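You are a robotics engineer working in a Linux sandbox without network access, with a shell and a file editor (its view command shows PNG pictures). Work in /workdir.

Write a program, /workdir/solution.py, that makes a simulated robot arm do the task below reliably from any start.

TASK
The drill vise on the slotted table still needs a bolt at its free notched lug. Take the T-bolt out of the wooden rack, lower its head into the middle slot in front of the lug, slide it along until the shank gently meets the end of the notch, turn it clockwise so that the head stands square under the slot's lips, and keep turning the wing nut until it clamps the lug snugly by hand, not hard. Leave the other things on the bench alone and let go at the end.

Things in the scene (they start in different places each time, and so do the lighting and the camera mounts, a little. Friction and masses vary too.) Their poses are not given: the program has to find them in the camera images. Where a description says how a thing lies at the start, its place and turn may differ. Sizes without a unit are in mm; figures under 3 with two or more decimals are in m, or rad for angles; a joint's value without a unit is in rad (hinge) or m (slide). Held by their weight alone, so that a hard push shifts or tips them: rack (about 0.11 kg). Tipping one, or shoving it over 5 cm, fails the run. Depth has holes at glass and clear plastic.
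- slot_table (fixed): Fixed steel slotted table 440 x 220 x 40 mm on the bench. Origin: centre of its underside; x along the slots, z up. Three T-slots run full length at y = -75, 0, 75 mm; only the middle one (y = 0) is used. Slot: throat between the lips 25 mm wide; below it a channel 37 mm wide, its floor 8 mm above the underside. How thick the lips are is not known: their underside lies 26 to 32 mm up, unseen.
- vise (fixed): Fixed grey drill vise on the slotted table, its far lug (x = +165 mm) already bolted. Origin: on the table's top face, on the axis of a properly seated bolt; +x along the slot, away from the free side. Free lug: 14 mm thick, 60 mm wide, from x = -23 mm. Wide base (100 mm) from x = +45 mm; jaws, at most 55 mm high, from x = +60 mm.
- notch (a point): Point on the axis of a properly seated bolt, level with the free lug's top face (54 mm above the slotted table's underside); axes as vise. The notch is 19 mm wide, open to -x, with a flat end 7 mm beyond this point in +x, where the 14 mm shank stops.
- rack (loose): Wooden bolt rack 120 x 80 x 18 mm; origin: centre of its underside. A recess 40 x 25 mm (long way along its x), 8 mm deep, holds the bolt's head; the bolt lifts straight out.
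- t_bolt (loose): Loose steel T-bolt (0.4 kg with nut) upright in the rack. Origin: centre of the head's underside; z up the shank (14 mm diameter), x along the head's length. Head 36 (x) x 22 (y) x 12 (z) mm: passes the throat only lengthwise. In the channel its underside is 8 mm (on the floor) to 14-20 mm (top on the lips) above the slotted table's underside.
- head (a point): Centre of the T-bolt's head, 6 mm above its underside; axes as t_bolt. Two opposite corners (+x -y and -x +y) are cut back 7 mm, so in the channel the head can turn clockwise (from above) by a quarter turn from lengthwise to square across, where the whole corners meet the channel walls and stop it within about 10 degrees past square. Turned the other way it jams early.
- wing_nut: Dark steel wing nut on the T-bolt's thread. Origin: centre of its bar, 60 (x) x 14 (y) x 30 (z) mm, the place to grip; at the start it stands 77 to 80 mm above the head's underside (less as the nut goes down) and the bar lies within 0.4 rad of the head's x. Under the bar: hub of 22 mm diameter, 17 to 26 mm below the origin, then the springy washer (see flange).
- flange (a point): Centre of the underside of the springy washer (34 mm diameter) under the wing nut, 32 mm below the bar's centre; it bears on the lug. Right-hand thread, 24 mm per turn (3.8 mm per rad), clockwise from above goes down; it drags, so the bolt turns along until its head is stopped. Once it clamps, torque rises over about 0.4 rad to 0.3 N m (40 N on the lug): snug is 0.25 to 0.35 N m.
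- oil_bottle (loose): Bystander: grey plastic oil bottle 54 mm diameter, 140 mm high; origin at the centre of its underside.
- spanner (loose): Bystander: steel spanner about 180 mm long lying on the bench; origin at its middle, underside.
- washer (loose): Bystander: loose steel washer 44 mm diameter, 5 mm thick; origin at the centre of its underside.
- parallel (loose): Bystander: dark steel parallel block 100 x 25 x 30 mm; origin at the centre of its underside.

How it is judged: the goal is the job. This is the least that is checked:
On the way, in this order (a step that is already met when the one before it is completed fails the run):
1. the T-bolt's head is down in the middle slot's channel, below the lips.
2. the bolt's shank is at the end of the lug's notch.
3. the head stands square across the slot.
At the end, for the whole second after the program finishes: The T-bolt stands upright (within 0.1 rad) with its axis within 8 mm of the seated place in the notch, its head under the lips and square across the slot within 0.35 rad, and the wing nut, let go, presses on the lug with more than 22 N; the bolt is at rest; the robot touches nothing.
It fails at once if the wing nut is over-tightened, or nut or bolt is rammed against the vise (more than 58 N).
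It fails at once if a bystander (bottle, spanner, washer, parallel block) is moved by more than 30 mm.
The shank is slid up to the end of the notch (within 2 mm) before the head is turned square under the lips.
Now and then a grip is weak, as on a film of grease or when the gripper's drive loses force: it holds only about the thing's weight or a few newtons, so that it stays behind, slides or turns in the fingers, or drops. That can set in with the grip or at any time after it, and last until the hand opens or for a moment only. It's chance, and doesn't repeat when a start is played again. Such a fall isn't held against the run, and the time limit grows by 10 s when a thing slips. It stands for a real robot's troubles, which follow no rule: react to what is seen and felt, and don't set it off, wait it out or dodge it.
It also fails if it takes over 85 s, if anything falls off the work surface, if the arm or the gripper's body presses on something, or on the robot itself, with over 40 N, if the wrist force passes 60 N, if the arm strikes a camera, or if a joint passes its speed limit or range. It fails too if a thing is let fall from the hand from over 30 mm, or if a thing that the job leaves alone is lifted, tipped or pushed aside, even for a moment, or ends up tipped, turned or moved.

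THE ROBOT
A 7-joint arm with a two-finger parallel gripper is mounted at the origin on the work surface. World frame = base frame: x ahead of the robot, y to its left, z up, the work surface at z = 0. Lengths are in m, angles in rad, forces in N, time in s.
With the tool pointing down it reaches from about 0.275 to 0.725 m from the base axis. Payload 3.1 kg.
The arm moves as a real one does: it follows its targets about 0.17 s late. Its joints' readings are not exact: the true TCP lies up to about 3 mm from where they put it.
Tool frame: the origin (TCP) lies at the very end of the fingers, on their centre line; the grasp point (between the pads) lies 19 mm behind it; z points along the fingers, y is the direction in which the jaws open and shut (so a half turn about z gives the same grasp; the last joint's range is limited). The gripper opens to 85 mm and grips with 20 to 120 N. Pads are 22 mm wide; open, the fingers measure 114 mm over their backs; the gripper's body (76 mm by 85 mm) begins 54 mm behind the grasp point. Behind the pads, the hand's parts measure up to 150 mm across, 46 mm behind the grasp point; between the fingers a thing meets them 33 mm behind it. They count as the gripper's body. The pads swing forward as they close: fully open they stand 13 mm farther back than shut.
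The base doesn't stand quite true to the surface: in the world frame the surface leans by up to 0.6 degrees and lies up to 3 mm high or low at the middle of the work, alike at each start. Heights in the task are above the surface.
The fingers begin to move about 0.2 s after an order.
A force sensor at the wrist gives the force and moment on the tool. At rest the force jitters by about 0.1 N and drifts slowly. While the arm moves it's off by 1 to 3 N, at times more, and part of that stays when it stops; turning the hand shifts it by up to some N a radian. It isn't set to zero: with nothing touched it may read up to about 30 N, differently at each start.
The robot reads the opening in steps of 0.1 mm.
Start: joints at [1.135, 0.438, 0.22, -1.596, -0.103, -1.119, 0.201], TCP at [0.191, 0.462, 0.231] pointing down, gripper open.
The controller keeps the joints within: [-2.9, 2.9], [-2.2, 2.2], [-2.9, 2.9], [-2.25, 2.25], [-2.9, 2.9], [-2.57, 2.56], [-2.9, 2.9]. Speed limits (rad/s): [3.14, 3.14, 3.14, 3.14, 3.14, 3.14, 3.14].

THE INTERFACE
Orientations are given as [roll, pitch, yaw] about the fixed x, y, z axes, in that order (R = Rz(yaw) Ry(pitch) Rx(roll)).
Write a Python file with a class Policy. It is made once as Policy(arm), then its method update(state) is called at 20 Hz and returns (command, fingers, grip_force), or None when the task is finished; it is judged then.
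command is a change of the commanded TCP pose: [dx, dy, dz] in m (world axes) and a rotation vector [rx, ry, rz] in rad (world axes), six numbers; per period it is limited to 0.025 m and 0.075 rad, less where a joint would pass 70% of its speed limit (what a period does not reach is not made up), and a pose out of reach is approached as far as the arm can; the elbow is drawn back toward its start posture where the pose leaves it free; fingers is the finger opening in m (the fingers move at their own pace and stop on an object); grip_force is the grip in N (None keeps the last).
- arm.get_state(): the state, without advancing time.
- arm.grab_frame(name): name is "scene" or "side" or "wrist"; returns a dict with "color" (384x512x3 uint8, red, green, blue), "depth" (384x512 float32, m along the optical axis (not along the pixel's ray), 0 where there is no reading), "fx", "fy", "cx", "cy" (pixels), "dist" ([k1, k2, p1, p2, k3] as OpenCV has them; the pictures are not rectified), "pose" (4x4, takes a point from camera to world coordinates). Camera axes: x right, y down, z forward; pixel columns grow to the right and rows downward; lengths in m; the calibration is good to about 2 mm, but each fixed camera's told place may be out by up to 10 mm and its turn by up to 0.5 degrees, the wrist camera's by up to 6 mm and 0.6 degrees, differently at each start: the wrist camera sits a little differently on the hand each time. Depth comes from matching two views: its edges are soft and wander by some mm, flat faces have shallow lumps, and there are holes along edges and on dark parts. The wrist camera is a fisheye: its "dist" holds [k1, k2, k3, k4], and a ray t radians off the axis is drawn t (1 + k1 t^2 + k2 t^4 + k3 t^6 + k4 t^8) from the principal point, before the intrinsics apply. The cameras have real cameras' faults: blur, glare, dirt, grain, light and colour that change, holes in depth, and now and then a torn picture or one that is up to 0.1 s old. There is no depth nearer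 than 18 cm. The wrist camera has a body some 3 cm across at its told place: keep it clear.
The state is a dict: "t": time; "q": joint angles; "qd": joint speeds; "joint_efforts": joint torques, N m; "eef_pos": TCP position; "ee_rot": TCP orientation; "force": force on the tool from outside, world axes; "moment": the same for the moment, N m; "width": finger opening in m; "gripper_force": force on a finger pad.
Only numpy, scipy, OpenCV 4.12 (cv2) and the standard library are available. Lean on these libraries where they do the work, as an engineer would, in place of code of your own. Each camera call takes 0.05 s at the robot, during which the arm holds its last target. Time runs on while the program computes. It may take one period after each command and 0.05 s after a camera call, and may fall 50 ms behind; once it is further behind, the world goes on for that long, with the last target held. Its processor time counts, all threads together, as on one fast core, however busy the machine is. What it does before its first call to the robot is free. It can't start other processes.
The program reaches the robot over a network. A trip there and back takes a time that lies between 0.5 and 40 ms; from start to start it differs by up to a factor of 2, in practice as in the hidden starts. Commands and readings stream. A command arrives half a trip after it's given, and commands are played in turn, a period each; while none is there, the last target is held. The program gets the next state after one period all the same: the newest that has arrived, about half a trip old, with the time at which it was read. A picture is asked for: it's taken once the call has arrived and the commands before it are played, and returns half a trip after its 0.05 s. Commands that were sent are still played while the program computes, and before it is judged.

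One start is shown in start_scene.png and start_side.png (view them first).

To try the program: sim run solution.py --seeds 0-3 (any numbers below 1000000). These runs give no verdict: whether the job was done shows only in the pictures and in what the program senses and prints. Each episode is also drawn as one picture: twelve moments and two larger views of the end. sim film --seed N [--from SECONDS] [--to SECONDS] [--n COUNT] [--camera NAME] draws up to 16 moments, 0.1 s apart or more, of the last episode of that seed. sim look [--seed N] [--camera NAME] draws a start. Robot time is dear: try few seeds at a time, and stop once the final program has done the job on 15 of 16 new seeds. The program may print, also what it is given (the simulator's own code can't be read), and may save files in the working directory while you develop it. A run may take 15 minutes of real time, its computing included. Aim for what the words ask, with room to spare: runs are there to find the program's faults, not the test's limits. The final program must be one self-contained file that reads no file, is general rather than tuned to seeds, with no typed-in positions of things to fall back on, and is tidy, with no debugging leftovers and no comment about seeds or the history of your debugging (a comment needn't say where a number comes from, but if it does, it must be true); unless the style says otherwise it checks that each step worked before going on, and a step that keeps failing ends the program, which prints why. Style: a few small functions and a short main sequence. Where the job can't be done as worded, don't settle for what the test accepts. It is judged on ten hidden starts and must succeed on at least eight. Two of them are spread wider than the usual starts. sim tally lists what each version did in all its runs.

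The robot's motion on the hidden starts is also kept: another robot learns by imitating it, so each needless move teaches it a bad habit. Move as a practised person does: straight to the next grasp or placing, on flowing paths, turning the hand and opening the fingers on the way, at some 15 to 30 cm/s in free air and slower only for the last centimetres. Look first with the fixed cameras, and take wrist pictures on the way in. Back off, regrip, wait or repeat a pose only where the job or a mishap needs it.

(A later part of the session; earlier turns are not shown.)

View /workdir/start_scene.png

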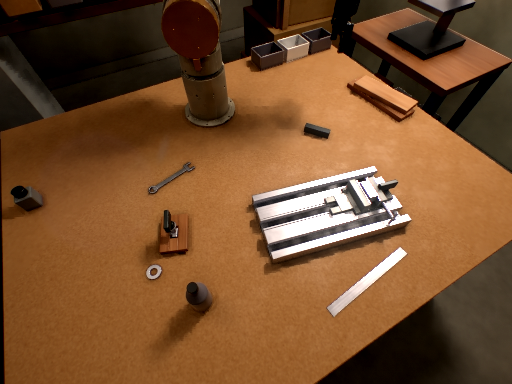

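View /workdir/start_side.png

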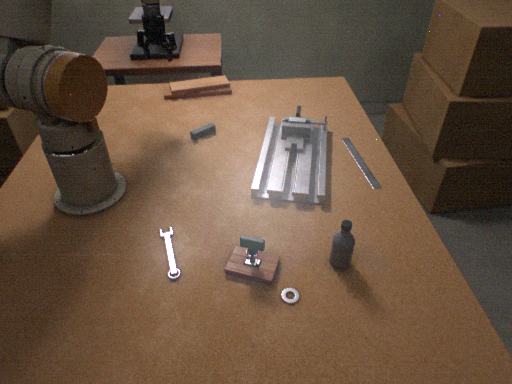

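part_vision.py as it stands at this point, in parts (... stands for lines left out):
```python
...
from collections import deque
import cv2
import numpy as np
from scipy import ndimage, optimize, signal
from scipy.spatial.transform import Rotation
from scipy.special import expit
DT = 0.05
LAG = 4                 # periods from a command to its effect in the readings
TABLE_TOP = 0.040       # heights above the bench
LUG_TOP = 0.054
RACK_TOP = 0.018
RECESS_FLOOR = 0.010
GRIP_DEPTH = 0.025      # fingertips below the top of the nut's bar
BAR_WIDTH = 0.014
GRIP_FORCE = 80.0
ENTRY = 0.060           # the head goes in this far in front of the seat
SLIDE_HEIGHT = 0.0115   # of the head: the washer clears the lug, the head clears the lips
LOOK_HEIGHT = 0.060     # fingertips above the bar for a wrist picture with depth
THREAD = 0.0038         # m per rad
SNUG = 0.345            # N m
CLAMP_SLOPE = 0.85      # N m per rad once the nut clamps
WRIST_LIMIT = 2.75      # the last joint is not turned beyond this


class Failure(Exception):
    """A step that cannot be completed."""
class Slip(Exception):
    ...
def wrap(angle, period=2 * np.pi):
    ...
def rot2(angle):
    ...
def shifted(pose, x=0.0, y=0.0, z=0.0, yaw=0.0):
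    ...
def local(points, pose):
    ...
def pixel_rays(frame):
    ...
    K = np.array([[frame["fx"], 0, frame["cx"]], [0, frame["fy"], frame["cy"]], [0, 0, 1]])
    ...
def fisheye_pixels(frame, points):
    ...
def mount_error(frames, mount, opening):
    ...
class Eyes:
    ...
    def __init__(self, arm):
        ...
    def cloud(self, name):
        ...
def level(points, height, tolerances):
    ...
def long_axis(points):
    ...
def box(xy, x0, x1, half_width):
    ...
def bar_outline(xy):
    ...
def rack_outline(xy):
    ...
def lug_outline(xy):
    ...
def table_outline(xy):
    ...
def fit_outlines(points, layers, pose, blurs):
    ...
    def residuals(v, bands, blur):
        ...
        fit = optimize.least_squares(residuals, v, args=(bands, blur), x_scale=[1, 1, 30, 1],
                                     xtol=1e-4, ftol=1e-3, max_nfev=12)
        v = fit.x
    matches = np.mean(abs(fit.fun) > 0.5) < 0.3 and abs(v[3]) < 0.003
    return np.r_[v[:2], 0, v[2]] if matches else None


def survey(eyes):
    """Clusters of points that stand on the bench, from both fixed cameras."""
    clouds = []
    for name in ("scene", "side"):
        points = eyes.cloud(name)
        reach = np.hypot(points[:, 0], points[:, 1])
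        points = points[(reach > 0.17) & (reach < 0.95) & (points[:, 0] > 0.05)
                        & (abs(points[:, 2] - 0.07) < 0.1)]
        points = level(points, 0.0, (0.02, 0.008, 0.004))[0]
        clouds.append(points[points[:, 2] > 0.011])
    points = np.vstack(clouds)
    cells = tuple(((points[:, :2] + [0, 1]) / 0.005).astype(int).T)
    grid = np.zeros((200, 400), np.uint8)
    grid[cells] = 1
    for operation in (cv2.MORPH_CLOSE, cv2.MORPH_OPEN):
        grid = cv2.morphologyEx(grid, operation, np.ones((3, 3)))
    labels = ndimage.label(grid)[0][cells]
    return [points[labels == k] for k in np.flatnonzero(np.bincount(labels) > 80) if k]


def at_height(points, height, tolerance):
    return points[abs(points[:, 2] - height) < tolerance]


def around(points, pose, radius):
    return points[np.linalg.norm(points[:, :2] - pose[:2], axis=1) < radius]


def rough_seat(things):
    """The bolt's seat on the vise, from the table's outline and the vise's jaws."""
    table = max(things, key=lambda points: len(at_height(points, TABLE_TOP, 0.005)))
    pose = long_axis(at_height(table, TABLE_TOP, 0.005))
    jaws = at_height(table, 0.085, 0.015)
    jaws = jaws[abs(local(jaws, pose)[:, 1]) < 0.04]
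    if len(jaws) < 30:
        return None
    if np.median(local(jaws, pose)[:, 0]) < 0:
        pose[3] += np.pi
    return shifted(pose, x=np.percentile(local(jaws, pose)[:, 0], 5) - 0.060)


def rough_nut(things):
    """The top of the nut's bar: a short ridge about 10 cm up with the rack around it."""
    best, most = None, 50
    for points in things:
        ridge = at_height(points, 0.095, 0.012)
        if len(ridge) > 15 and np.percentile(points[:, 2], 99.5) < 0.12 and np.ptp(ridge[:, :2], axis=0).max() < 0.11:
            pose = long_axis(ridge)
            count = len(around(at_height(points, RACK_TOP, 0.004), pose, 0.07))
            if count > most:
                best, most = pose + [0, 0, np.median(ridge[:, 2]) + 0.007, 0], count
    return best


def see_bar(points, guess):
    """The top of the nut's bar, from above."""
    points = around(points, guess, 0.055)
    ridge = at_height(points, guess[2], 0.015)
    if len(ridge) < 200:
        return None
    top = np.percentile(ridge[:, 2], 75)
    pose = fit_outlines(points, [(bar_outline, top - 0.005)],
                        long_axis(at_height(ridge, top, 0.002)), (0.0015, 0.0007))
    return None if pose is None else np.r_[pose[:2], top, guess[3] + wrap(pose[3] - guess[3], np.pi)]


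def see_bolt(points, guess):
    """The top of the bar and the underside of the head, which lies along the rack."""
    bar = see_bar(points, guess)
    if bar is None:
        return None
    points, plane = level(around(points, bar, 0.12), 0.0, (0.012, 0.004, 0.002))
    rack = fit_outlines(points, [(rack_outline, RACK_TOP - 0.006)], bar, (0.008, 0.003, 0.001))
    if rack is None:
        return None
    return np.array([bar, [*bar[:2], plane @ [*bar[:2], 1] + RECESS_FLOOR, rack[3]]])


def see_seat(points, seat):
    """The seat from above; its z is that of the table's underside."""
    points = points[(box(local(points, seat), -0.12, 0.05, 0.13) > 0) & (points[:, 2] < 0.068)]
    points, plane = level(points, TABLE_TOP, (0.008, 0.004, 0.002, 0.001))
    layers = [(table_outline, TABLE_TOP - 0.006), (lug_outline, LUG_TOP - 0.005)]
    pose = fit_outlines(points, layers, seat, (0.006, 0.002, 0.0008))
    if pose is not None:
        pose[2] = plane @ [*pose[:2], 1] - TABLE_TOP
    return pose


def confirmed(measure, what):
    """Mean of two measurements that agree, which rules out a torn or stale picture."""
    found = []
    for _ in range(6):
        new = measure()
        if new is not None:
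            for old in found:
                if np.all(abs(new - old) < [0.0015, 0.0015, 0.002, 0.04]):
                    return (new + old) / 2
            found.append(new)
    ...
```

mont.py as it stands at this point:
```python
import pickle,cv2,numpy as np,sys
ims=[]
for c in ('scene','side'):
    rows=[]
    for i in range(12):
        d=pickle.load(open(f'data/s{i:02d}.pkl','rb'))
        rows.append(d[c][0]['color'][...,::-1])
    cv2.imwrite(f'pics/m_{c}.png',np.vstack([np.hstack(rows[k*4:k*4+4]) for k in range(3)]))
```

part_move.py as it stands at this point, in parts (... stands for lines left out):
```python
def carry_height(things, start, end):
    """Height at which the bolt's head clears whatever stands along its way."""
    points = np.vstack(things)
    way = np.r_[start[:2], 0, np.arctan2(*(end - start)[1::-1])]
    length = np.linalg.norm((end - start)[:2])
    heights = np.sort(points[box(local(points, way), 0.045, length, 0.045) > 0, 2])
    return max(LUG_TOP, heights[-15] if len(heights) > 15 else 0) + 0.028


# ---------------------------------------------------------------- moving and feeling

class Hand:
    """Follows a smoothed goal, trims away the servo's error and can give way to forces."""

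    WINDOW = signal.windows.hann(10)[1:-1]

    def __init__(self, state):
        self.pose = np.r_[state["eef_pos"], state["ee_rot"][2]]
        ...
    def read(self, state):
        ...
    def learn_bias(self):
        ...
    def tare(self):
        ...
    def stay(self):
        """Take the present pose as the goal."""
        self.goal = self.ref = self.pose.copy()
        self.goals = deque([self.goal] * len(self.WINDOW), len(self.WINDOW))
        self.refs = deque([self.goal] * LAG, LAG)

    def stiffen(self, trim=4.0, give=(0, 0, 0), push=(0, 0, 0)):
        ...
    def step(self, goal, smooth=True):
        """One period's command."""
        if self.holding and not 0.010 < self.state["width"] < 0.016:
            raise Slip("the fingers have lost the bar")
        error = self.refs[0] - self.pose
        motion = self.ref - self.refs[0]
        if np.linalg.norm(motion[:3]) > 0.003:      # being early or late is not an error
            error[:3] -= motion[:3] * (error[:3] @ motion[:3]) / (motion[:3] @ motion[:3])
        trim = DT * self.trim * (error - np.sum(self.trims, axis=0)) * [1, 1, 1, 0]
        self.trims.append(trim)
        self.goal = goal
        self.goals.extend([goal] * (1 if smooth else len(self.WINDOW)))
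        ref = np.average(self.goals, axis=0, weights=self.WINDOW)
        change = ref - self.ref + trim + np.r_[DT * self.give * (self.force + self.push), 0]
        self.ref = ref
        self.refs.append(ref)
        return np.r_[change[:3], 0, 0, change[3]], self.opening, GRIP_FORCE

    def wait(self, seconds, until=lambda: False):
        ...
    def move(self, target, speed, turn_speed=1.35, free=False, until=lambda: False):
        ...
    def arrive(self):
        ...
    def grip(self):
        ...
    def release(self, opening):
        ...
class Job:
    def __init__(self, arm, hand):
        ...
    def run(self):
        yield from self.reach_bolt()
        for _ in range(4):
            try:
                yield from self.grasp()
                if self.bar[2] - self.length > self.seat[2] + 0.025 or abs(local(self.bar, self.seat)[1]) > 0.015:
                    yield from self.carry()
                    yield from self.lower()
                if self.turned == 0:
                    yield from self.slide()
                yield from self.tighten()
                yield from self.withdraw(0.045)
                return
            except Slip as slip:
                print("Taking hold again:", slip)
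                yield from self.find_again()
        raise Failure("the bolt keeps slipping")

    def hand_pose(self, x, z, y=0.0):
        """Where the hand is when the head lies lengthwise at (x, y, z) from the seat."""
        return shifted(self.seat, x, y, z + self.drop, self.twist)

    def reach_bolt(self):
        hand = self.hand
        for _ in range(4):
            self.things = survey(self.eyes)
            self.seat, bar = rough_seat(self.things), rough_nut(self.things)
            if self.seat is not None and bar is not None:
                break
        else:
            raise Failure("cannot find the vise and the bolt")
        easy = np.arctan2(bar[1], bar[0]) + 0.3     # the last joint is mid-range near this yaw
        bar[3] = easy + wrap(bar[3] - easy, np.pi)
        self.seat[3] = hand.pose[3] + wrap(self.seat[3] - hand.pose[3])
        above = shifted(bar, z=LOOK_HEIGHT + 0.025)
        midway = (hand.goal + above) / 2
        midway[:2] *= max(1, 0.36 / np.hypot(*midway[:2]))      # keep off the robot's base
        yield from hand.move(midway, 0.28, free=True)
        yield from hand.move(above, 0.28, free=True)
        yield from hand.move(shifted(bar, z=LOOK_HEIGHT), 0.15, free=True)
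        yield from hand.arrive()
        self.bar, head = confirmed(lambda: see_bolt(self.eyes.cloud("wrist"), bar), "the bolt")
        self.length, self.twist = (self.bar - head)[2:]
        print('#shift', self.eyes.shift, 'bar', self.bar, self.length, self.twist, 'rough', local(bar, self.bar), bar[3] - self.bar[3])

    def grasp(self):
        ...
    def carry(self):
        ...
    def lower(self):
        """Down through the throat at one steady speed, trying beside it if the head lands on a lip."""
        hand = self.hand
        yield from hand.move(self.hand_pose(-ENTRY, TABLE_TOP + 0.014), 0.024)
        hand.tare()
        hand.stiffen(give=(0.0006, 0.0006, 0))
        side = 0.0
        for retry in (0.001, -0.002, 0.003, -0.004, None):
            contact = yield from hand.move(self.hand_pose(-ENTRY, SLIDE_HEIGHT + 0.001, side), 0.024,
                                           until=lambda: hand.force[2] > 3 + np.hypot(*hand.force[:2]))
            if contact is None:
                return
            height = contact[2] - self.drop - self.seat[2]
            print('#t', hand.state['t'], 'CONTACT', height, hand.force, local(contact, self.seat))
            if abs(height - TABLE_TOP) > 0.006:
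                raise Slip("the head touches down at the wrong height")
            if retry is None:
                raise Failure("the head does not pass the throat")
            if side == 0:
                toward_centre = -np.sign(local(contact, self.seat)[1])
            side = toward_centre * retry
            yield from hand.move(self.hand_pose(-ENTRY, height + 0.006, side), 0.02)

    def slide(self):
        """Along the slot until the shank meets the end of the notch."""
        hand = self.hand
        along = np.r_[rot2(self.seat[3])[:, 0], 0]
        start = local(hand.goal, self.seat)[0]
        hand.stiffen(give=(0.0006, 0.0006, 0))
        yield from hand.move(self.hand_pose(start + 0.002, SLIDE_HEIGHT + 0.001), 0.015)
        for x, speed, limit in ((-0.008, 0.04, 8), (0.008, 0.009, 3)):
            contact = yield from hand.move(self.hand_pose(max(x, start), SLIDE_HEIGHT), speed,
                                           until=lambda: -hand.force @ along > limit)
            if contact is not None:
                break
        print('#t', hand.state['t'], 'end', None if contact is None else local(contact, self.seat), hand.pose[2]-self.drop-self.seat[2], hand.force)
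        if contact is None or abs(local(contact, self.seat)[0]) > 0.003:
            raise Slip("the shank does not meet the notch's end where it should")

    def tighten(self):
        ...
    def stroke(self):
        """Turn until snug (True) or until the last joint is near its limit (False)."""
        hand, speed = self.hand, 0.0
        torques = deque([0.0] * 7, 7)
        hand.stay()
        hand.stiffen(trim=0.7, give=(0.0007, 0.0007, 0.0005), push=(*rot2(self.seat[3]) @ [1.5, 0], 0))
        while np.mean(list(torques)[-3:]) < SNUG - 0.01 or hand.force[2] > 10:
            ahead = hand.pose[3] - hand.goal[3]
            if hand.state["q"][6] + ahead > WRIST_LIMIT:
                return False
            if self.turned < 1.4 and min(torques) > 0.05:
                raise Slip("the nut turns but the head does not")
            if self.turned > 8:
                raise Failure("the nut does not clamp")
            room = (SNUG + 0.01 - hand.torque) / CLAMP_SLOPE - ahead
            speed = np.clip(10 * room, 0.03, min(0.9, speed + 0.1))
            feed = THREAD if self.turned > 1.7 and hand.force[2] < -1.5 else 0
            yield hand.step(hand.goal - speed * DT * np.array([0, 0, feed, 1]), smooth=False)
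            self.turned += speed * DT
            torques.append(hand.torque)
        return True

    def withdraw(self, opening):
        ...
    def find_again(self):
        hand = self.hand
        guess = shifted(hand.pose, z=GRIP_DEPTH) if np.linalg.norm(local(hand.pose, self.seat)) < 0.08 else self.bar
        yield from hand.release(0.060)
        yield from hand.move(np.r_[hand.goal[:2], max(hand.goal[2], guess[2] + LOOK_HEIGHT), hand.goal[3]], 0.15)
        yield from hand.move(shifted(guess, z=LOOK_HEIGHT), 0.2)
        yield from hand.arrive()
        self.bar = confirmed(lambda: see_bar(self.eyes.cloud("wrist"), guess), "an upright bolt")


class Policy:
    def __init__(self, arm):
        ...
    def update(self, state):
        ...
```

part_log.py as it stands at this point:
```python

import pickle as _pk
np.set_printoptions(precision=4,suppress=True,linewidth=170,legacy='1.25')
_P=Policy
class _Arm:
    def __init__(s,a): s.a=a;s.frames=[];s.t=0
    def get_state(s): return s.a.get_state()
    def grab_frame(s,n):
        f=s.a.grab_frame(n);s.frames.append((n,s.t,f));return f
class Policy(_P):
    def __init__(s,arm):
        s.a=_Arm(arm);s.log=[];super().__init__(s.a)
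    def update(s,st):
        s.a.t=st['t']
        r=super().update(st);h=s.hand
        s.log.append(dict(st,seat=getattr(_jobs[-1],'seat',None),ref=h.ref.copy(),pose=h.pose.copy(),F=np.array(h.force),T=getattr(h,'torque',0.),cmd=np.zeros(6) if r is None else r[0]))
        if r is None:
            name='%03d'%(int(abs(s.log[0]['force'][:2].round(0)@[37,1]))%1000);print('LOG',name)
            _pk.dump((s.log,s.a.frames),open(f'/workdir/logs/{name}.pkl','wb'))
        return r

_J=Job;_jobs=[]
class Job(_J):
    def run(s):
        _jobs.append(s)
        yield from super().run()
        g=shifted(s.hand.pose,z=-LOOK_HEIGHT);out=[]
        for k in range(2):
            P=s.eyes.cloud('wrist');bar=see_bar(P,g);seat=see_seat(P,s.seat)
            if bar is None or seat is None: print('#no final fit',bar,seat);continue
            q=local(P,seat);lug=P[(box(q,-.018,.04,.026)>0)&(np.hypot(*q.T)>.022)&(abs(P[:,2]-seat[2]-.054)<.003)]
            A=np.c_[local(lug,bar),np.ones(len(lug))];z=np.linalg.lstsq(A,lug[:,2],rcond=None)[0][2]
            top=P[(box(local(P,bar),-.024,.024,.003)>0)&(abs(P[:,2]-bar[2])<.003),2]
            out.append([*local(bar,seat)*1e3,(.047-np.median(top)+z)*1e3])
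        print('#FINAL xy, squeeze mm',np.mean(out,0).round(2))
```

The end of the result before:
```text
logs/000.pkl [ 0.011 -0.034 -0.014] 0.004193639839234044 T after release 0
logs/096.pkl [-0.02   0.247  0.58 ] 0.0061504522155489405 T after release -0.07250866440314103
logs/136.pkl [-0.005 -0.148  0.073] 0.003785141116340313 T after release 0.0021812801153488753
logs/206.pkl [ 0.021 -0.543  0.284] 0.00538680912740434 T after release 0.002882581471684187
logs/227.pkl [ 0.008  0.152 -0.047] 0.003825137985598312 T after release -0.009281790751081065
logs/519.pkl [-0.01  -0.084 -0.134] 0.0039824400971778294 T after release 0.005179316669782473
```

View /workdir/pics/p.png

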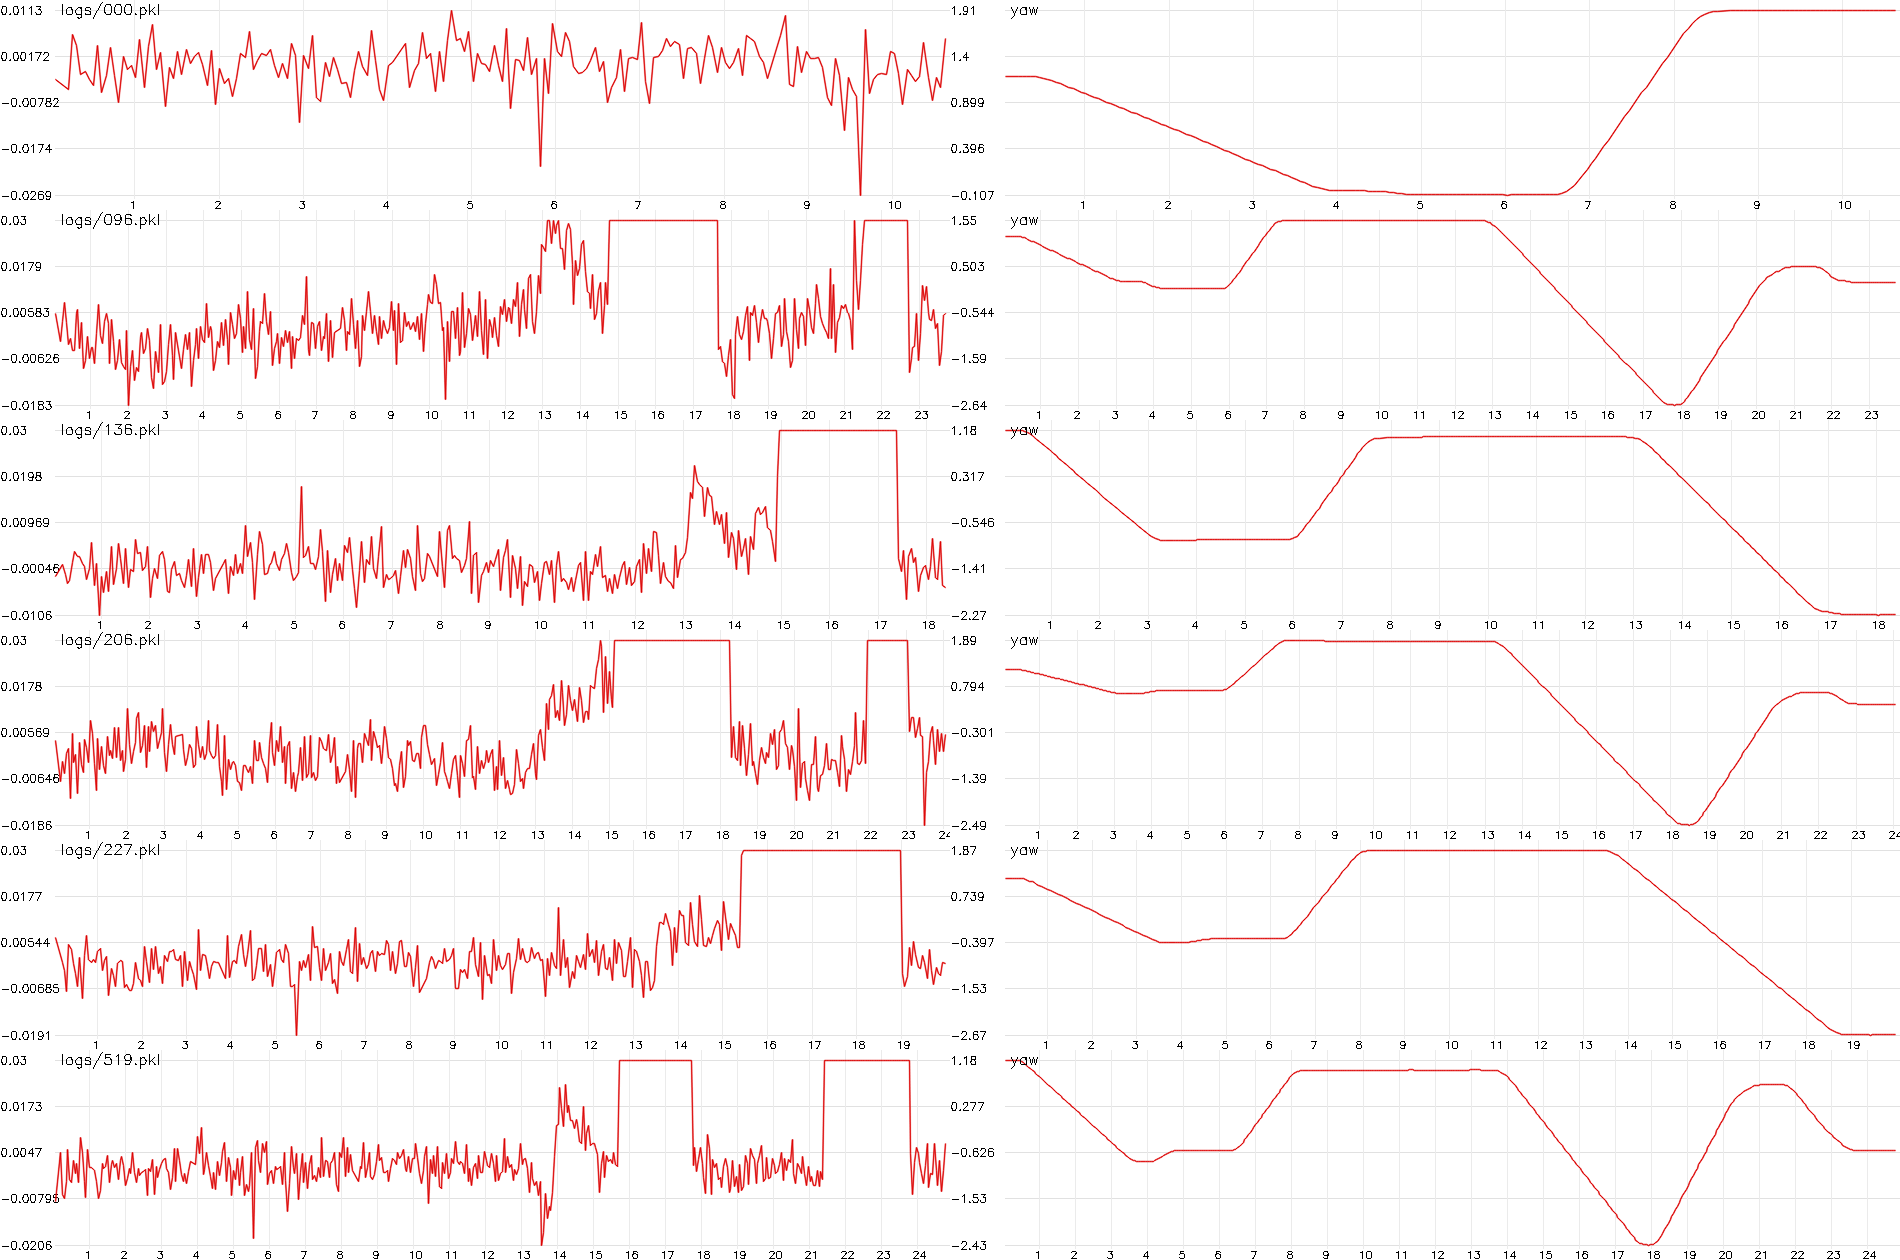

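```bash
cd /workdir; mkdir -p old; cp logs/* old/; python3 - <<'E'
s=open('part_vision.py').read()
a=s.index('def survey');b=s.index('def see_bolt')
s=s[:a]+'''def at_height(points, height, tolerance):
    return points[abs(points[:, 2] - height) < tolerance]


def around(points, pose, radius):
    return points[np.linalg.norm(points[:, :2] - pose[:2], axis=1) < radius]


def clusters(points, cell, least):
    """Groups of points that form solid patches when seen from above."""
    if len(points) < least:
        return []
    cells = ((points[:, :2] - points[:, :2].min(axis=0)) / cell).astype(int) + 2
    grid = np.zeros(cells.max(axis=0) + 3, np.uint8)
    grid[tuple(cells.T)] = 1
    for operation in (cv2.MORPH_CLOSE, cv2.MORPH_OPEN):
        grid = cv2.morphologyEx(grid, operation, np.ones((3, 3)))
    labels = ndimage.label(grid)[0][tuple(cells.T)]
    return [points[labels == k] for k in np.flatnonzero(np.bincount(labels) >= least) if k]


def survey(eyes):
    """What stands on the bench, from both fixed cameras."""
    clouds = []
    for name in ("scene", "side"):
        points = eyes.cloud(name)
        reach = np.hypot(points[:, 0], points[:, 1])
        points = points[(reach > 0.17) & (reach < 0.95) & (points[:, 0] > 0.05)]
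        points = level(at_height(points, 0.07, 0.1), 0.0, (0.02, 0.008, 0.004))[0]
        clouds.append(points[points[:, 2] > 0.011])
    return np.vstack(clouds)


def rough_seat(points):
    """The bolt's seat on the vise, from the table's outline and the vise's jaws."""
    table = max(clusters(points, 0.005, 80), key=lambda p: len(at_height(p, TABLE_TOP, 0.005)))
    lands = clusters(at_height(table, TABLE_TOP, 0.006), 0.005, 80)
    if not lands:
        return None
    pose = long_axis(np.vstack(lands))
    jaws = local(at_height(table, 0.085, 0.015), pose)
    jaws = jaws[box(jaws, -0.22, 0.22, 0.04) > 0, 0]
    if len(jaws) < 30:
        return None
    if np.median(jaws) < 0:
        pose[3], jaws = pose[3] + np.pi, -jaws
    return shifted(pose, x=np.percentile(jaws, 5) - 0.060)


def rough_bar(points):
    """The top of the nut's bar: a short ridge about 10 cm up with the rack around it."""
    low = at_height(points, RACK_TOP, 0.004)
    best, most = None, 300
    for ridge in clusters(points[points[:, 2] > 0.08], 0.003, 25):
        pose, top = long_axis(ridge), np.percentile(ridge[:, 2], 95)
        rack = len(around(low, pose, 0.06))
        if 0.09 < top < 0.115 and len(around(ridge, pose, 0.05)) == len(ridge) and rack > most:
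            best, most = pose + [0, 0, top + 0.003, 0], rack
    return best


def see_bar(points, guess):
    """The top of the upright bolt's bar near the guess, from above."""
    points = around(points, guess, 0.12)
    for ridge in sorted(clusters(at_height(points, 0.118, 0.03), 0.002, 300),
                        key=lambda p: np.linalg.norm(local(p.mean(axis=0), guess))):
        top = np.percentile(ridge[:, 2], 75)
        pose = fit_outlines(points, [(bar_outline, top - 0.005)], long_axis(ridge), (0.0015, 0.0007))
        if pose is not None:
            return np.r_[pose[:2], top, guess[3] + wrap(pose[3] - guess[3], np.pi)]
    return None


'''+s[b:]
s=s.replace('''def see_bolt(points, guess):''','''def see_bolt(points, guess):''')
open('part_vision.py','w').write(s)
E
cat > off.py <<'E'
import pickle,glob,numpy as np,time
exec(open('part_vision.py').read())
np.set_printoptions(precision=3,suppress=True,linewidth=170,legacy='1.25')
class A:
    def __init__(s,st,fr): s.st=st;s.fr=list(fr)
    def get_state(s): return s.st
    def grab_frame(s,n):
        k=[f[0] for f in s.fr].index(n);return s.fr.pop(k)[-1]
for i in range(12):
    d=pickle.load(open(f'data/s{i:02d}.pkl','rb'));e=Eyes(A(d['st'],[(c,f) for c in('wrist','scene','side') for f in d[c]]));o=[]
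    for k in range(2):
        t=time.time();P=survey(e);b=rough_bar(P);o+=[rough_seat(P),b,len(around(at_height(P,.018,.004),b,.06))]
    print(i,*o,round(time.time()-t,2))
for fn in sorted(glob.glob('old/*')):
    log,fr=pickle.load(open(fn,'rb'));a=A(log[0],fr);e=Eyes(a);P=survey(e);s,b=rough_seat(P),rough_bar(P);s[3]=wrap(s[3])
    B=[see_bolt(e.cloud('wrist'),b) for k in range(2)];W=e.cloud('wrist');S=see_seat(W,s);e.cloud('wrist')
    ok=''
    for dx,dy,da in[(.02,0,0),(-.02,0,0),(.03,0,0),(-.03,0,0),(0,.018,0),(0,-.018,0),(0,.028,0),(0,-.028,0),(0,0,.15),(0,0,-.15),(.015,.015,.1),(-.015,-.015,.1)]:
        r=see_seat(W,shifted(S,dx,dy,0,da));ok+='N' if r is None else '.' if abs(r-S).max()<.006 and abs(r-S)[:2].max()<.001 else 'X'
    print(fn,local(s,S),round(s[3]-S[3],3),local(b,B[0][0]),round(b[2]-B[0][0][2],4),round(b[3]-B[0][0][3],2),B[0][0]-B[1][0],ok,[see_bar(e.cloud('wrist'),log[-1]['pose']) for k in range(2)])
E
python3 off.py
```

```text
0 [0.504 0.169 0.    1.311] [ 0.465 -0.202  0.105  2.702] 1146 [0.503 0.169 0.    1.302] [ 0.468 -0.198  0.104  2.901] 1006 0.05
1 [0.656 0.085 0.    1.807] [ 0.375 -0.262  0.107  0.703] 1155 [0.657 0.084 0.    1.816] [ 0.376 -0.263  0.106  0.525] 1133 0.07
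2 [0.47  0.124 0.    1.612] [ 0.443 -0.282  0.105  0.357] 1139 [0.47  0.125 0.    1.617] [ 0.441 -0.284  0.106  0.486] 1174 0.06
3 [0.624 0.147 0.    1.34 ] [ 0.533 -0.321  0.106  2.348] 1196 [0.625 0.144 0.    1.35 ] [ 0.538 -0.322  0.105  2.409] 1318 0.1
4 [0.53  0.175 0.    1.352] [ 0.458 -0.278  0.103  3.001] 1159 [0.531 0.174 0.    1.354] [ 0.458 -0.276  0.105  2.94 ] 1164 0.11
5 [0.619 0.062 0.    1.461] [ 0.37  -0.232  0.105  0.389] 1084 [0.619 0.061 0.    1.461] [ 0.37  -0.23   0.106  0.031] 1112 0.12
6 [0.522 0.191 0.    1.513] [ 0.433 -0.243  0.108  0.771] 1196 [0.518 0.191 0.    1.493] [ 0.432 -0.246  0.107  1.04 ] 1168 0.06
7 [0.506 0.183 0.    1.42 ] [ 0.373 -0.239  0.103  2.232] 1041 [0.505 0.185 0.    1.417] [ 0.37  -0.237  0.102  2.26 ] 1094 0.06
8 [0.525 0.036 0.    1.723] [ 0.473 -0.428  0.106  3.078] 1447 [0.526 0.037 0.    1.723] [ 0.474 -0.428  0.106  3.004] 1526 0.07
9 [ 0.641 -0.018  0.     1.721] [ 0.357 -0.347  0.108  2.817] 1318 [ 0.641 -0.018  0.     1.725] [ 0.359 -0.347  0.106  2.805] 1399 0.06
10 [0.625 0.156 0.    1.367] [ 0.375 -0.345  0.106  3.14 ] 1230 [0.625 0.154 0.    1.377] [ 0.376 -0.342  0.107  3.068] 1341 0.08
11 [0.52  0.154 0.    1.331] [ 0.432 -0.216  0.105  2.858] 1050 [0.518 0.154 0.    1.322] [ 0.433 -0.212  0.104  2.827] 998 0.06
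old/000.pkl [-0.012 -0.001] 0.009 [-0.001  0.008] -0.001 0.05 [-0.    -0.    -0.    -0.008] ............ [array([ 0.533, -0.017,  0.105,  1.538]), array([ 0.533, -0.017,  0.105,  1.512])]
old/096.pkl [-0.004  0.003] 0.01 [-0.009  0.007] -0.0014 0.04 [ 0.    -0.     0.     0.015] .........X.. [array([0.62 , 0.065, 0.103, 0.133]), array([0.621, 0.066, 0.103, 0.146])]
old/136.pkl [0.002 0.003] -0.009 [0.006 0.001] -0.0023 -0.14 [-0.     0.    -0.    -0.003] ............ [array([ 0.511,  0.184,  0.103, -2.229]), array([ 0.511,  0.184,  0.103, -2.241])]
old/206.pkl [ 0.002 -0.001] 0.023 [0.003 0.002] 0.0001 0.17 [ 0.     0.    -0.    -0.013] .X.X.......X [array([0.519, 0.189, 0.103, 0.392]), array([0.519, 0.189, 0.103, 0.38 ])]
old/227.pkl [0.003 0.009] -0.0 [ 0.012 -0.002] -0.0016 -0.02 [-0.001  0.001 -0.     0.   ] ............ [array([ 0.65 , -0.02 ,  0.103, -2.654]), array([ 0.65 , -0.02 ,  0.103, -2.647])]
old/519.pkl [-0.008  0.007] -0.004 [0.006 0.006] -0.0 -0.22 [ 0.    -0.    -0.     0.002] ............ [array([ 0.633,  0.153,  0.103, -0.555]), array([ 0.634,  0.153,  0.103, -0.568])]
```

```bash
cd /workdir; sed -i "s/ok+='N' if r is None else '.' if abs(r-S).max()<.006 and abs(r-S)\[:2\].max()<.001 else 'X'/ok+='N' if r is None else '.' if abs(r-S).max()<.006 and abs(r-S)[:2].max()<.001 else str(np.r_[local(r,S),r[3]-S[3]])/" off.py; python3 off.py | grep old | cut -c1-260
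```

```text
old/000.pkl [-0.012 -0.001] 0.009 [-0.001  0.008] -0.001 0.05 [-0.    -0.    -0.    -0.008] ............ [array([ 0.533, -0.017,  0.105,  1.538]), array([ 0.533, -0.017,  0.105,  1.512])]
old/096.pkl [-0.004  0.003] 0.01 [-0.009  0.007] -0.0014 0.04 [ 0.    -0.     0.     0.015] .........[ 0.    -0.     0.009].. [array([0.62 , 0.065, 0.103, 0.133]), array([0.621, 0.066, 0.103, 0.146])]
old/136.pkl [0.002 0.003] -0.009 [0.006 0.001] -0.0023 -0.14 [-0.     0.    -0.    -0.003] ............ [array([ 0.511,  0.184,  0.103, -2.229]), array([ 0.511,  0.184,  0.103, -2.241])]
old/206.pkl [ 0.002 -0.001] 0.023 [0.003 0.002] 0.0001 0.17 [ 0.     0.    -0.    -0.013] .[ 0.    -0.    -0.006].[ 0.    -0.    -0.006].......[ 0.    -0.    -0.006] [array([0.519, 0.189, 0.103, 0.392]), array([0.519, 0.189, 0.103, 0.38 ])]
old/227.pkl [0.003 0.009] -0.0 [ 0.012 -0.002] -0.0016 -0.02 [-0.001  0.001 -0.     0.   ] ............ [array([ 0.65 , -0.02 ,  0.103, -2.654]), array([ 0.65 , -0.02 ,  0.103, -2.647])]
old/519.pkl [-0.008  0.007] -0.004 [0.006 0.006] -0.0 -0.22 [ 0.    -0.    -0.     0.002] ............ [array([ 0.633,  0.153,  0.103, -0.555]), array([ 0.634,  0.153,  0.103, -0.568])]
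```

```bash
cd /workdir; cat > part_move.py <<'E'

def carry_height(points, start, end):
    """Height at which the bolt's head clears whatever stands along its way."""
    dx, dy = (end - start)[:2]
    way = np.r_[start[:2], 0, np.arctan2(dy, dx)]
    heights = np.sort(points[box(local(points, way), 0.045, np.hypot(dx, dy), 0.045) > 0, 2])
    return max(LUG_TOP, heights[-15] if len(heights) > 15 else 0) + 0.028


# ---------------------------------------------------------------- moving and feeling

class Hand:
    """Follows a smoothed goal, trims away the servo's error and can give way to forces."""

    WINDOW = signal.windows.hann(10)[1:-1]

    def __init__(self, state):
        self.pose = np.r_[state["eef_pos"], state["ee_rot"][2]]
        self.opening, self.holding = state["width"], False
        self.samples = []                   # yaw, force x, force y, moment z in free air
        self.bias, self.zero = np.zeros((3, 3)), np.zeros(3)
        self.forces = deque(maxlen=5)
        self.trims = deque([np.zeros(3)] * LAG, LAG)
        self.read(state)
        self.stay()
        self.comply()

    def read(self, state):
        self.state = state
        yaw = self.pose[3] + wrap(state["ee_rot"][2] - self.pose[3])
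        self.pose = np.r_[state["eef_pos"], yaw]
        bias = np.array([1, np.cos(yaw), np.sin(yaw)]) @ self.bias
        self.forces.append(state["force"] - [bias[0], bias[1], 0])
        self.torque = state["moment"][2] - bias[2]

    @property
    def force(self):
        return self.forces[-1] - self.zero

    def learn_bias(self):
        """The sensor's zero goes round with the hand: fit one harmonic of the yaw. In the
        forces that harmonic is small; in the moment it is the constant part that is small."""
        yaw, *readings = np.transpose(self.samples)
        design = np.c_[np.ones(len(yaw)), np.cos(yaw), np.sin(yaw)]
        for k, prior in enumerate(([0, 2, 2], [0, 2, 2], [2, 0.001, 0.001])):
            self.bias[:, k] = np.linalg.solve(design.T @ design + np.diag(prior), design.T @ readings[k])

    def tare(self):
        self.zero = np.mean(self.forces, axis=0)

    def stay(self):
        """Take the present pose as the goal."""
        self.goal = self.pose
        self.goals = deque([self.goal] * len(self.WINDOW), len(self.WINDOW))
        self.sent = deque([self.goal] * LAG, LAG)

    def comply(self, pull=4.0, give=(0, 0, 0), push=(0, 0, 0)):
        """pull: toward the goal (1/s); give: to forces (m/s per N); push: force to exert (N)."""
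        self.pull, self.give, self.push = pull, np.array(give), np.array(push)

    def step(self, goal, smooth=True):
        """One period's command."""
        if self.holding and not 0.010 < self.state["width"] < 0.016:
            raise Slip("the fingers have lost the bar")
        error = (self.sent[0] - self.pose)[:3]
        motion = (self.sent[-1] - self.sent[0])[:3]
        if np.linalg.norm(motion) > 0.003:      # being early or late on the path is no error
            error -= motion * (error @ motion) / (motion @ motion)
        self.trims.append(DT * self.pull * (error - np.sum(self.trims, axis=0)))
        self.goal = goal
        self.goals.extend([goal] * (1 if smooth else len(self.WINDOW)))
        self.sent.append(np.average(self.goals, axis=0, weights=self.WINDOW))
        change = self.sent[-1] - self.sent[-2]
        shift = change[:3] + self.trims[-1] + DT * self.give * (self.force + self.push)
        return np.r_[shift, 0, 0, change[3]], self.opening, GRIP_FORCE

    def move(self, target, speed, free=False, until=lambda: False):
        """Lead the goal to the target; moves in a row blend. At a contact found by `until`
        the commands beyond it are taken back and its pose is returned."""
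        way = target - self.goal
        seconds = max(np.linalg.norm(way[:3]) / speed, abs(way[3]) / TURN_SPEED)
        for goal in np.linspace(self.goal, target, int(seconds / DT) + 2)[1:]:
            if until():
                contact = self.pose
                yield self.step(self.sent[0], smooth=False)
                return contact
            if free:
                self.samples.append([self.pose[3], *self.state["force"][:2], self.state["moment"][2]])
            yield self.step(goal)
        return None

    def wait(self, periods, until=lambda: False):
        for _ in range(periods):
            if until():
                break
            yield self.step(self.goal)

    def arrive(self):
        yield from self.wait(len(self.WINDOW))

    def grip(self):
        self.opening = 0.0
        yield from self.wait(30, until=lambda: self.state["width"] < 0.016)
        self.holding = True
        yield from self.wait(2)

    def release(self, opening):
        self.opening, self.holding = opening, False
        yield from self.wait(20, until=lambda: self.state["width"] > 0.022)
        if self.give.any():
            self.stay()
            self.comply()


# ---------------------------------------------------------------- the job

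class Job:
    def __init__(self, arm, hand):
        self.hand, self.eyes = hand, Eyes(arm)
        self.turned = 0.0

    def run(self):
        self.look_around()
        yield from self.reach_rack()
        for _ in range(5):
            try:
                yield from self.grasp()
                if not self.in_channel():
                    yield from self.carry()
                    yield from self.lower()
                if self.turned == 0:
                    yield from self.slide()
                yield from self.tighten()
                yield from self.let_go()
                return
            except Slip as slip:
                print("Taking hold again:", slip)
                yield from self.find_again()
        raise Failure("no grip has held through the job")

    def hand_pose(self, x, z, y=0.0):
        """Where the hand is when the head lies lengthwise at (x, y, z) from the seat."""
        return shifted(self.seat, x, y, z + self.drop, self.twist)

    def in_channel(self):
        x, y = local(self.bar, self.seat)
        return abs(x) < 0.2 and abs(y) < 0.015 and self.bar[2] - self.length < self.seat[2] + 0.025

    def look_around(self):
        for _ in range(4):
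            self.things = survey(self.eyes)
            self.seat, self.bar = rough_seat(self.things), rough_bar(self.things)
            if self.seat is not None and self.bar is not None:
                break
        else:
            raise Failure("cannot find the vise and the bolt")
        easy = np.arctan2(self.bar[1], self.bar[0]) + 0.3   # the last joint is mid-range here
        self.bar[3] = easy + wrap(self.bar[3] - easy, np.pi)
        self.seat[3] = easy + wrap(self.seat[3] - easy)

    def reach_rack(self):
        hand = self.hand
        above = shifted(self.bar, z=LOOK_HEIGHT + 0.025)
        midway = (hand.goal + above) / 2
        midway[:2] *= max(1, 0.36 / np.hypot(*midway[:2]))  # keep off the robot's base
        yield from hand.move(midway, 0.28, free=True)
        yield from hand.move(above, 0.28, free=True)
        yield from hand.move(shifted(self.bar, z=LOOK_HEIGHT), 0.15, free=True)
        hand.learn_bias()
        yield from hand.arrive()
        hand.tare()
        self.bar, head = confirmed(lambda: see_bolt(self.eyes.cloud("wrist"), self.bar), "the bolt")
        self.length, self.twist = (self.bar - head)[2:]

    def grasp(self):
        hand = self.hand
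        hand.opening = 0.040
        yield from hand.move(shifted(self.bar, z=0.010), 0.13)
        yield from hand.move(shifted(self.bar, z=-GRIP_DEPTH), 0.09)
        yield from hand.arrive()
        yield from hand.grip()
        self.drop = hand.pose[2] - (self.bar[2] - self.length)     # from the fingertips to the head

    def carry(self):
        hand = self.hand
        hover = self.hand_pose(-ENTRY, TABLE_TOP + 0.026)
        z = max(carry_height(self.things, hand.goal, hover) + self.drop, hand.goal[2] + 0.06)
        yield from hand.move(shifted(hand.goal, z=0.010), 0.07)
        yield from hand.move(np.r_[hand.goal[:2], z, hand.goal[3]], 0.17)
        yield from hand.move(np.r_[hover[:2], z, hover[3]], 0.26, free=True)
        hand.learn_bias()
        yield from hand.move(hover, 0.12)
        yield from hand.arrive()
        self.seat = confirmed(lambda: see_seat(self.eyes.cloud("wrist"), self.seat), "the slot")

    def lower(self):
        """Down through the throat at a steady speed, which keeps the arm true to its line.
        If the head lands on a lip, it is tried a little to the side."""
        hand, side, inward = self.hand, 0.0, None
        yield from hand.move(self.hand_pose(-ENTRY, TABLE_TOP + 0.018), 0.024)
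        hand.tare()
        hand.comply(give=(0.0006, 0.0006, 0))
        for retry in (0.001, -0.002, 0.003, -0.004, 0):
            contact = yield from hand.move(self.hand_pose(-ENTRY, SLIDE_HEIGHT + 0.001, side), 0.024,
                                           until=lambda: hand.force[2] > 3 + np.hypot(*hand.force[:2]))
            if contact is None:
                return
            height = contact[2] - self.drop - self.seat[2]
            if height < TABLE_TOP - 0.008:
                raise Slip("the bolt has slid down in the fingers")
            if retry:
                inward = inward or -np.copysign(1, local(contact, self.seat)[1])
                side = inward * retry
                yield from hand.move(self.hand_pose(-ENTRY, height + 0.007, side), 0.02)
        raise Slip("the head does not pass the throat")

    def slide(self):
        """Along the slot until the shank meets the end of the notch."""
        hand = self.hand
        along = rot2(self.seat[3])[:, 0]
        start = local(hand.goal, self.seat)[0]
        hand.comply(give=(0.0006, 0.0006, 0))
        yield from hand.move(self.hand_pose(start, SLIDE_HEIGHT + 0.001), 0.015)
        for x, speed, limit in ((max(start, -0.008), 0.045, 7), (0.008, 0.009, 3)):
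            contact = yield from hand.move(self.hand_pose(x, SLIDE_HEIGHT), speed,
                                           until=lambda: -hand.force[:2] @ along > limit)
            if contact is not None:
                break
        if contact is None or abs(local(contact, self.seat)[0]) > 0.003:
            raise Slip("the shank does not meet the notch's end where it should")

    def tighten(self):
        """Turn clockwise until snug, taking a new grip whenever the wrist runs out."""
        hand = self.hand
        while not (yield from self.stroke()):
            yield from hand.release(0.074)      # clears both the bar's ends and the vise's jaws
            yield from hand.move(shifted(hand.goal, yaw=np.pi), 0.1, free=True)
            hand.learn_bias()
            yield from hand.wait(6)
            yield from hand.grip()

    def stroke(self):
        """Turn until snug (True) or until the last joint nears its limit (False). The head
        swings square with next to no torque; only then does the nut run, and at last clamp."""
        hand, speed = self.hand, 0.0
        torques = deque([0.0] * 7, 7)
        hand.stay()
        hand.comply(0.7, give=(0.0007, 0.0007, 0.0005), push=(*rot2(self.seat[3]) @ [1.5, 0], 0))
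        while np.mean(list(torques)[-3:]) < SNUG or hand.force[2] > 10:   # pressing adds torque
            under_way = hand.pose[3] - hand.goal[3]
            if hand.state["q"][6] + under_way > WRIST_LIMIT:
                return False
            if self.turned < 1.4 and min(torques) > 0.05:
                raise Slip("the nut runs before the head is square")
            if self.turned > 8:
                raise Failure("the nut does not clamp")
            left = (SNUG + 0.015 - hand.torque) / CLAMP_SLOPE - under_way
            speed = np.clip(10 * left, 0.03, min(0.9, speed + 0.1))
            feed = THREAD if self.turned > 1.7 and hand.force[2] < -1.5 else 0
            yield hand.step(hand.goal - speed * DT * np.array([0, 0, feed, 1]), smooth=False)
            self.turned += speed * DT
            torques.append(hand.torque)
        return True

    def let_go(self):
        yield from self.hand.release(0.045)
        yield from self.hand.move(shifted(self.hand.goal, z=0.08), 0.17)
        yield from self.hand.arrive()

    def find_again(self):
        """Open the hand and look down from where the bolt slipped."""
        hand = self.hand
        z = max(hand.pose[2], self.seat[2] + TABLE_TOP + self.length + 0.05)
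        above = np.r_[hand.pose[:2], z, hand.pose[3]]
        yield from hand.release(0.065)
        yield from hand.move(above, 0.15)
        yield from hand.arrive()
        self.bar = confirmed(lambda: see_bar(self.eyes.cloud("wrist"), above), "an upright bolt")
        yield from hand.move(np.r_[self.bar[:2], max(self.bar[2] + 0.03, z - 0.03), self.bar[3]], 0.15)


class Policy:
    def __init__(self, arm):
        self.hand = Hand(arm.get_state())
        self.steps = Job(arm, self.hand).run()

    def update(self, state):
        self.hand.read(state)
        try:
            return next(self.steps, None)
        except Failure as reason:
            print("Stopped:", reason)
            return None
E
python3 - <<'E'
s=open('part_vision.py').read()
s=s.replace('SNUG = 0.345            # N m','SNUG = 0.33             # N m, as felt at the wrist')
s=s.replace('THREAD =','TURN_SPEED = 1.35       # rad/s in free air\nTHREAD =')
open('part_vision.py','w').write(s)
s=open('part_log.py').read()
s=s.replace('h.ref.copy()','h.sent[-1].copy()')
s=s.replace("        r=super().update(st);h=s.hand\n","""        r=super().update(st);h=s.hand
        if r is not None and FAULT:
            J=_jobs[-1];f=FAULT[0]
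            if J.phase==f[0] and st['t']-J.t0>f[1] and not hasattr(s,'ft'): s.ft=st['t'];print('#inject',f,st['t'])
            if hasattr(s,'ft') and st['t']<s.ft+f[2]: r=(r[0],f[3],20)
""")
s=s.replace("        _jobs.append(s)","        _jobs.append(s);s.phase=''")
s+='''
def _wrap(name):
    f=getattr(_J,name)
    def g(s,*a):
        h=s.hand;s.phase=name;s.t0=h.state['t']
        if name=='lower' and BIAS: s.seat=shifted(s.seat,y=BIAS);b=1
        r=yield from f(s,*a)
        if name=='lower' and BIAS: s.seat=shifted(s.seat,y=-BIAS)
        if name in('slide','stroke'): print('#%s t=%.1f'%(name,h.state['t']),r,(local(h.pose,s.seat)*1e3).round(1),'z %.1f turned %.2f T %.3f'%((h.pose[2]-s.drop-s.seat[2])*1e3,s.turned,h.torque),h.force.round(1))
        return r
    setattr(Job,name,g)
for _n in('grasp','carry','lower','slide','stroke','let_go','find_again'):_wrap(_n)
_mv=Hand.move
def _move(s,*a,**k):
    c=yield from _mv(s,*a,**k)
    if c is not None:J=_jobs[-1];print('#contact',J.phase,(local(c,J.seat)*1e3).round(1),round((c[2]-J.drop-J.seat[2])*1e3,1))
    return c
Hand.move=_move
FAULT=[];BIAS=0
'''
open('part_log.py','w').write(s)
E
cat > mk.sh <<'E'
cat part_vision.py part_move.py > solution.py; cat solution.py part_log.py > dev.py; echo "$1" >> dev.py
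E
rm logs/*; sh mk.sh; sim run dev.py --seeds 8-15 | grep -v drawn
```

```text
seed 8: ran (21.48 s)
  peaks (forces smoothed over 0.04 s; joint_speed as a share of its limit): {'wrist_N': 13.7, 'joint_speed': 0.28}
  printed:
    #contact slide [-0.7  0.2] 11.4
    #slide t=13.7 None [-0.6  0.2] z 11.5 turned 0.00 T 0.011 [ 0.2 -4.9 -1.8]
    #stroke t=18.9 True [1.2 0.1] z 6.1 turned 4.05 T 0.366 [ 3.1 -4.9  1. ]
    #FINAL xy, squeeze mm [ 1.11 -0.7   1.35]
    LOG 000
seed 9: ran (21.43 s)
  peaks (forces smoothed over 0.04 s; joint_speed as a share of its limit): {'wrist_N': 12.07, 'joint_speed': 0.28}
  printed:
    #contact slide [-1.2  0.3] 11.6
    #slide t=13.3 None [-1.   0.4] z 11.6 turned 0.00 T 0.001 [ 1.7 -4.3 -1.2]
    #stroke t=18.8 True [-0.3 -0.7] z 5.9 turned 4.50 T 0.358 [ 1.2 -4.7 -1.1]
    #FINAL xy, squeeze mm [ 0.42 -0.27  1.47]
    LOG 227
seed 10: ran (27.8 s, 0.07 s of it while the program computed)
  peaks (forces smoothed over 0.04 s; joint_speed as a share of its limit): {'wrist_N': 13.78, 'joint_speed': 0.39}
  printed:
    #contact lower [-60.6   1.6] 38.7
    #contact slide [-0.1 -0.4] 11.7
    #slide t=14.8 None [ 0.  -0.4] z 11.7 turned 0.00 T -0.010 [-0.1 -4.4  0.7]
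    #stroke t=19.6 False [ 1.4 -1.2] z 5.2 turned 4.14 T 0.117 [ 1.4 -0.9 -1.6]
    #stroke t=25.1 True [ 0.1 -3.1] z 9.4 turned 5.28 T 0.343 [ 0.2 -5.1 -3.1]
    #FINAL xy, squeeze mm [-0.59  0.72  1.21]
    LOG 169
seed 11: ran (19.73 s)
  peaks (forces smoothed over 0.04 s; joint_speed as a share of its limit): {'wrist_N': 9.92, 'joint_speed': 0.27}
  printed:
    #contact slide [-0.8 -0.3] 11.6
    #slide t=12.6 None [-0.7 -0.3] z 11.6 turned 0.00 T -0.002 [-1.  -5.   1.3]
    #stroke t=17.1 True [2.1 0.4] z 7.2 turned 3.62 T 0.354 [ 2.4 -0.9 -5.6]
    #FINAL xy, squeeze mm [ 0.71 -0.76  1.17]
    LOG 327
seed 12: ran (24.83 s, 0.05 s of it while the program computed)
  peaks (forces smoothed over 0.04 s; joint_speed as a share of its limit): {'wrist_N': 12.15, 'joint_speed': 0.38}
  printed:
    #contact slide [-0.5  0.1] 11.5
    #slide t=12.3 None [-0.4  0.1] z 11.6 turned 0.00 T 0.010 [-0.7 -5.   0.6]
    #stroke t=17.1 False [ 0.7 -0.7] z 7.5 turned 4.09 T 0.152 [ 1.3 -1.4 -1.7]
    #stroke t=22.2 True [-0.1 -2.4] z 11.1 turned 4.86 T 0.359 [-0.4 -4.6 -1.5]
    #FINAL xy, squeeze mm [-0.16  0.24  1.32]
    LOG 201
seed 13: ran (25.69 s, 0.06 s of it while the program computed)
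  peaks (forces smoothed over 0.04 s; joint_speed as a share of its limit): {'wrist_N': 10.99, 'joint_speed': 0.4}
  printed:
    #contact slide [-0. -0.] 11.5
    #slide t=13.4 None [ 0.1 -0.1] z 11.5 turned 0.00 T 0.011 [-0.9 -4.2  0.6]
    #stroke t=17.9 False [-0.6  0.8] z 7.2 turned 3.87 T 0.129 [-1.  -2.8 -1.1]
    #stroke t=23.0 True [-0.6 -1.1] z 12.1 turned 4.73 T 0.352 [-0.3 -4.6 -0.6]
    #FINAL xy, squeeze mm [0.28 1.07 1.05]
    LOG 083
seed 14: ran (26.62 s, 0.09 s of it while the program computed)
  peaks (forces smoothed over 0.04 s; joint_speed as a share of its limit): {'wrist_N': 9.94, 'joint_speed': 0.38}
  printed:
    #contact slide [-0.3  0.5] 11.6
    #slide t=13.4 None [-0.2  0.5] z 11.6 turned 0.00 T -0.006 [ 2.3 -4.6 -1.8]
    #stroke t=18.9 False [ 0.4 -0.9] z 6.7 turned 4.71 T 0.145 [ 2.  -1.4 -1. ]
    #stroke t=23.9 True [-0.1 -0.8] z 9.8 turned 5.36 T 0.350 [-1.4 -2.6  6.8]
    #FINAL xy, squeeze mm [-0.49  0.83  0.89]
    LOG 302
seed 15: ran (19.73 s, 0.05 s of it while the program computed)
  peaks (forces smoothed over 0.04 s; joint_speed as a share of its limit): {'wrist_N': 11.52, 'joint_speed': 0.27}
  printed:
    #contact slide [0.7 0. ] 11.5
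    #slide t=12.4 None [0.8 0. ] z 11.5 turned 0.00 T 0.003 [-0.7 -4.9  2.4]
    #stroke t=17.1 True [ 1.9 -0.3] z 7.4 turned 3.83 T 0.354 [ 1.6 -1.4 -3.5]
    #FINAL xy, squeeze mm [0.22 0.22 1.24]
    LOG 114
8 run
```

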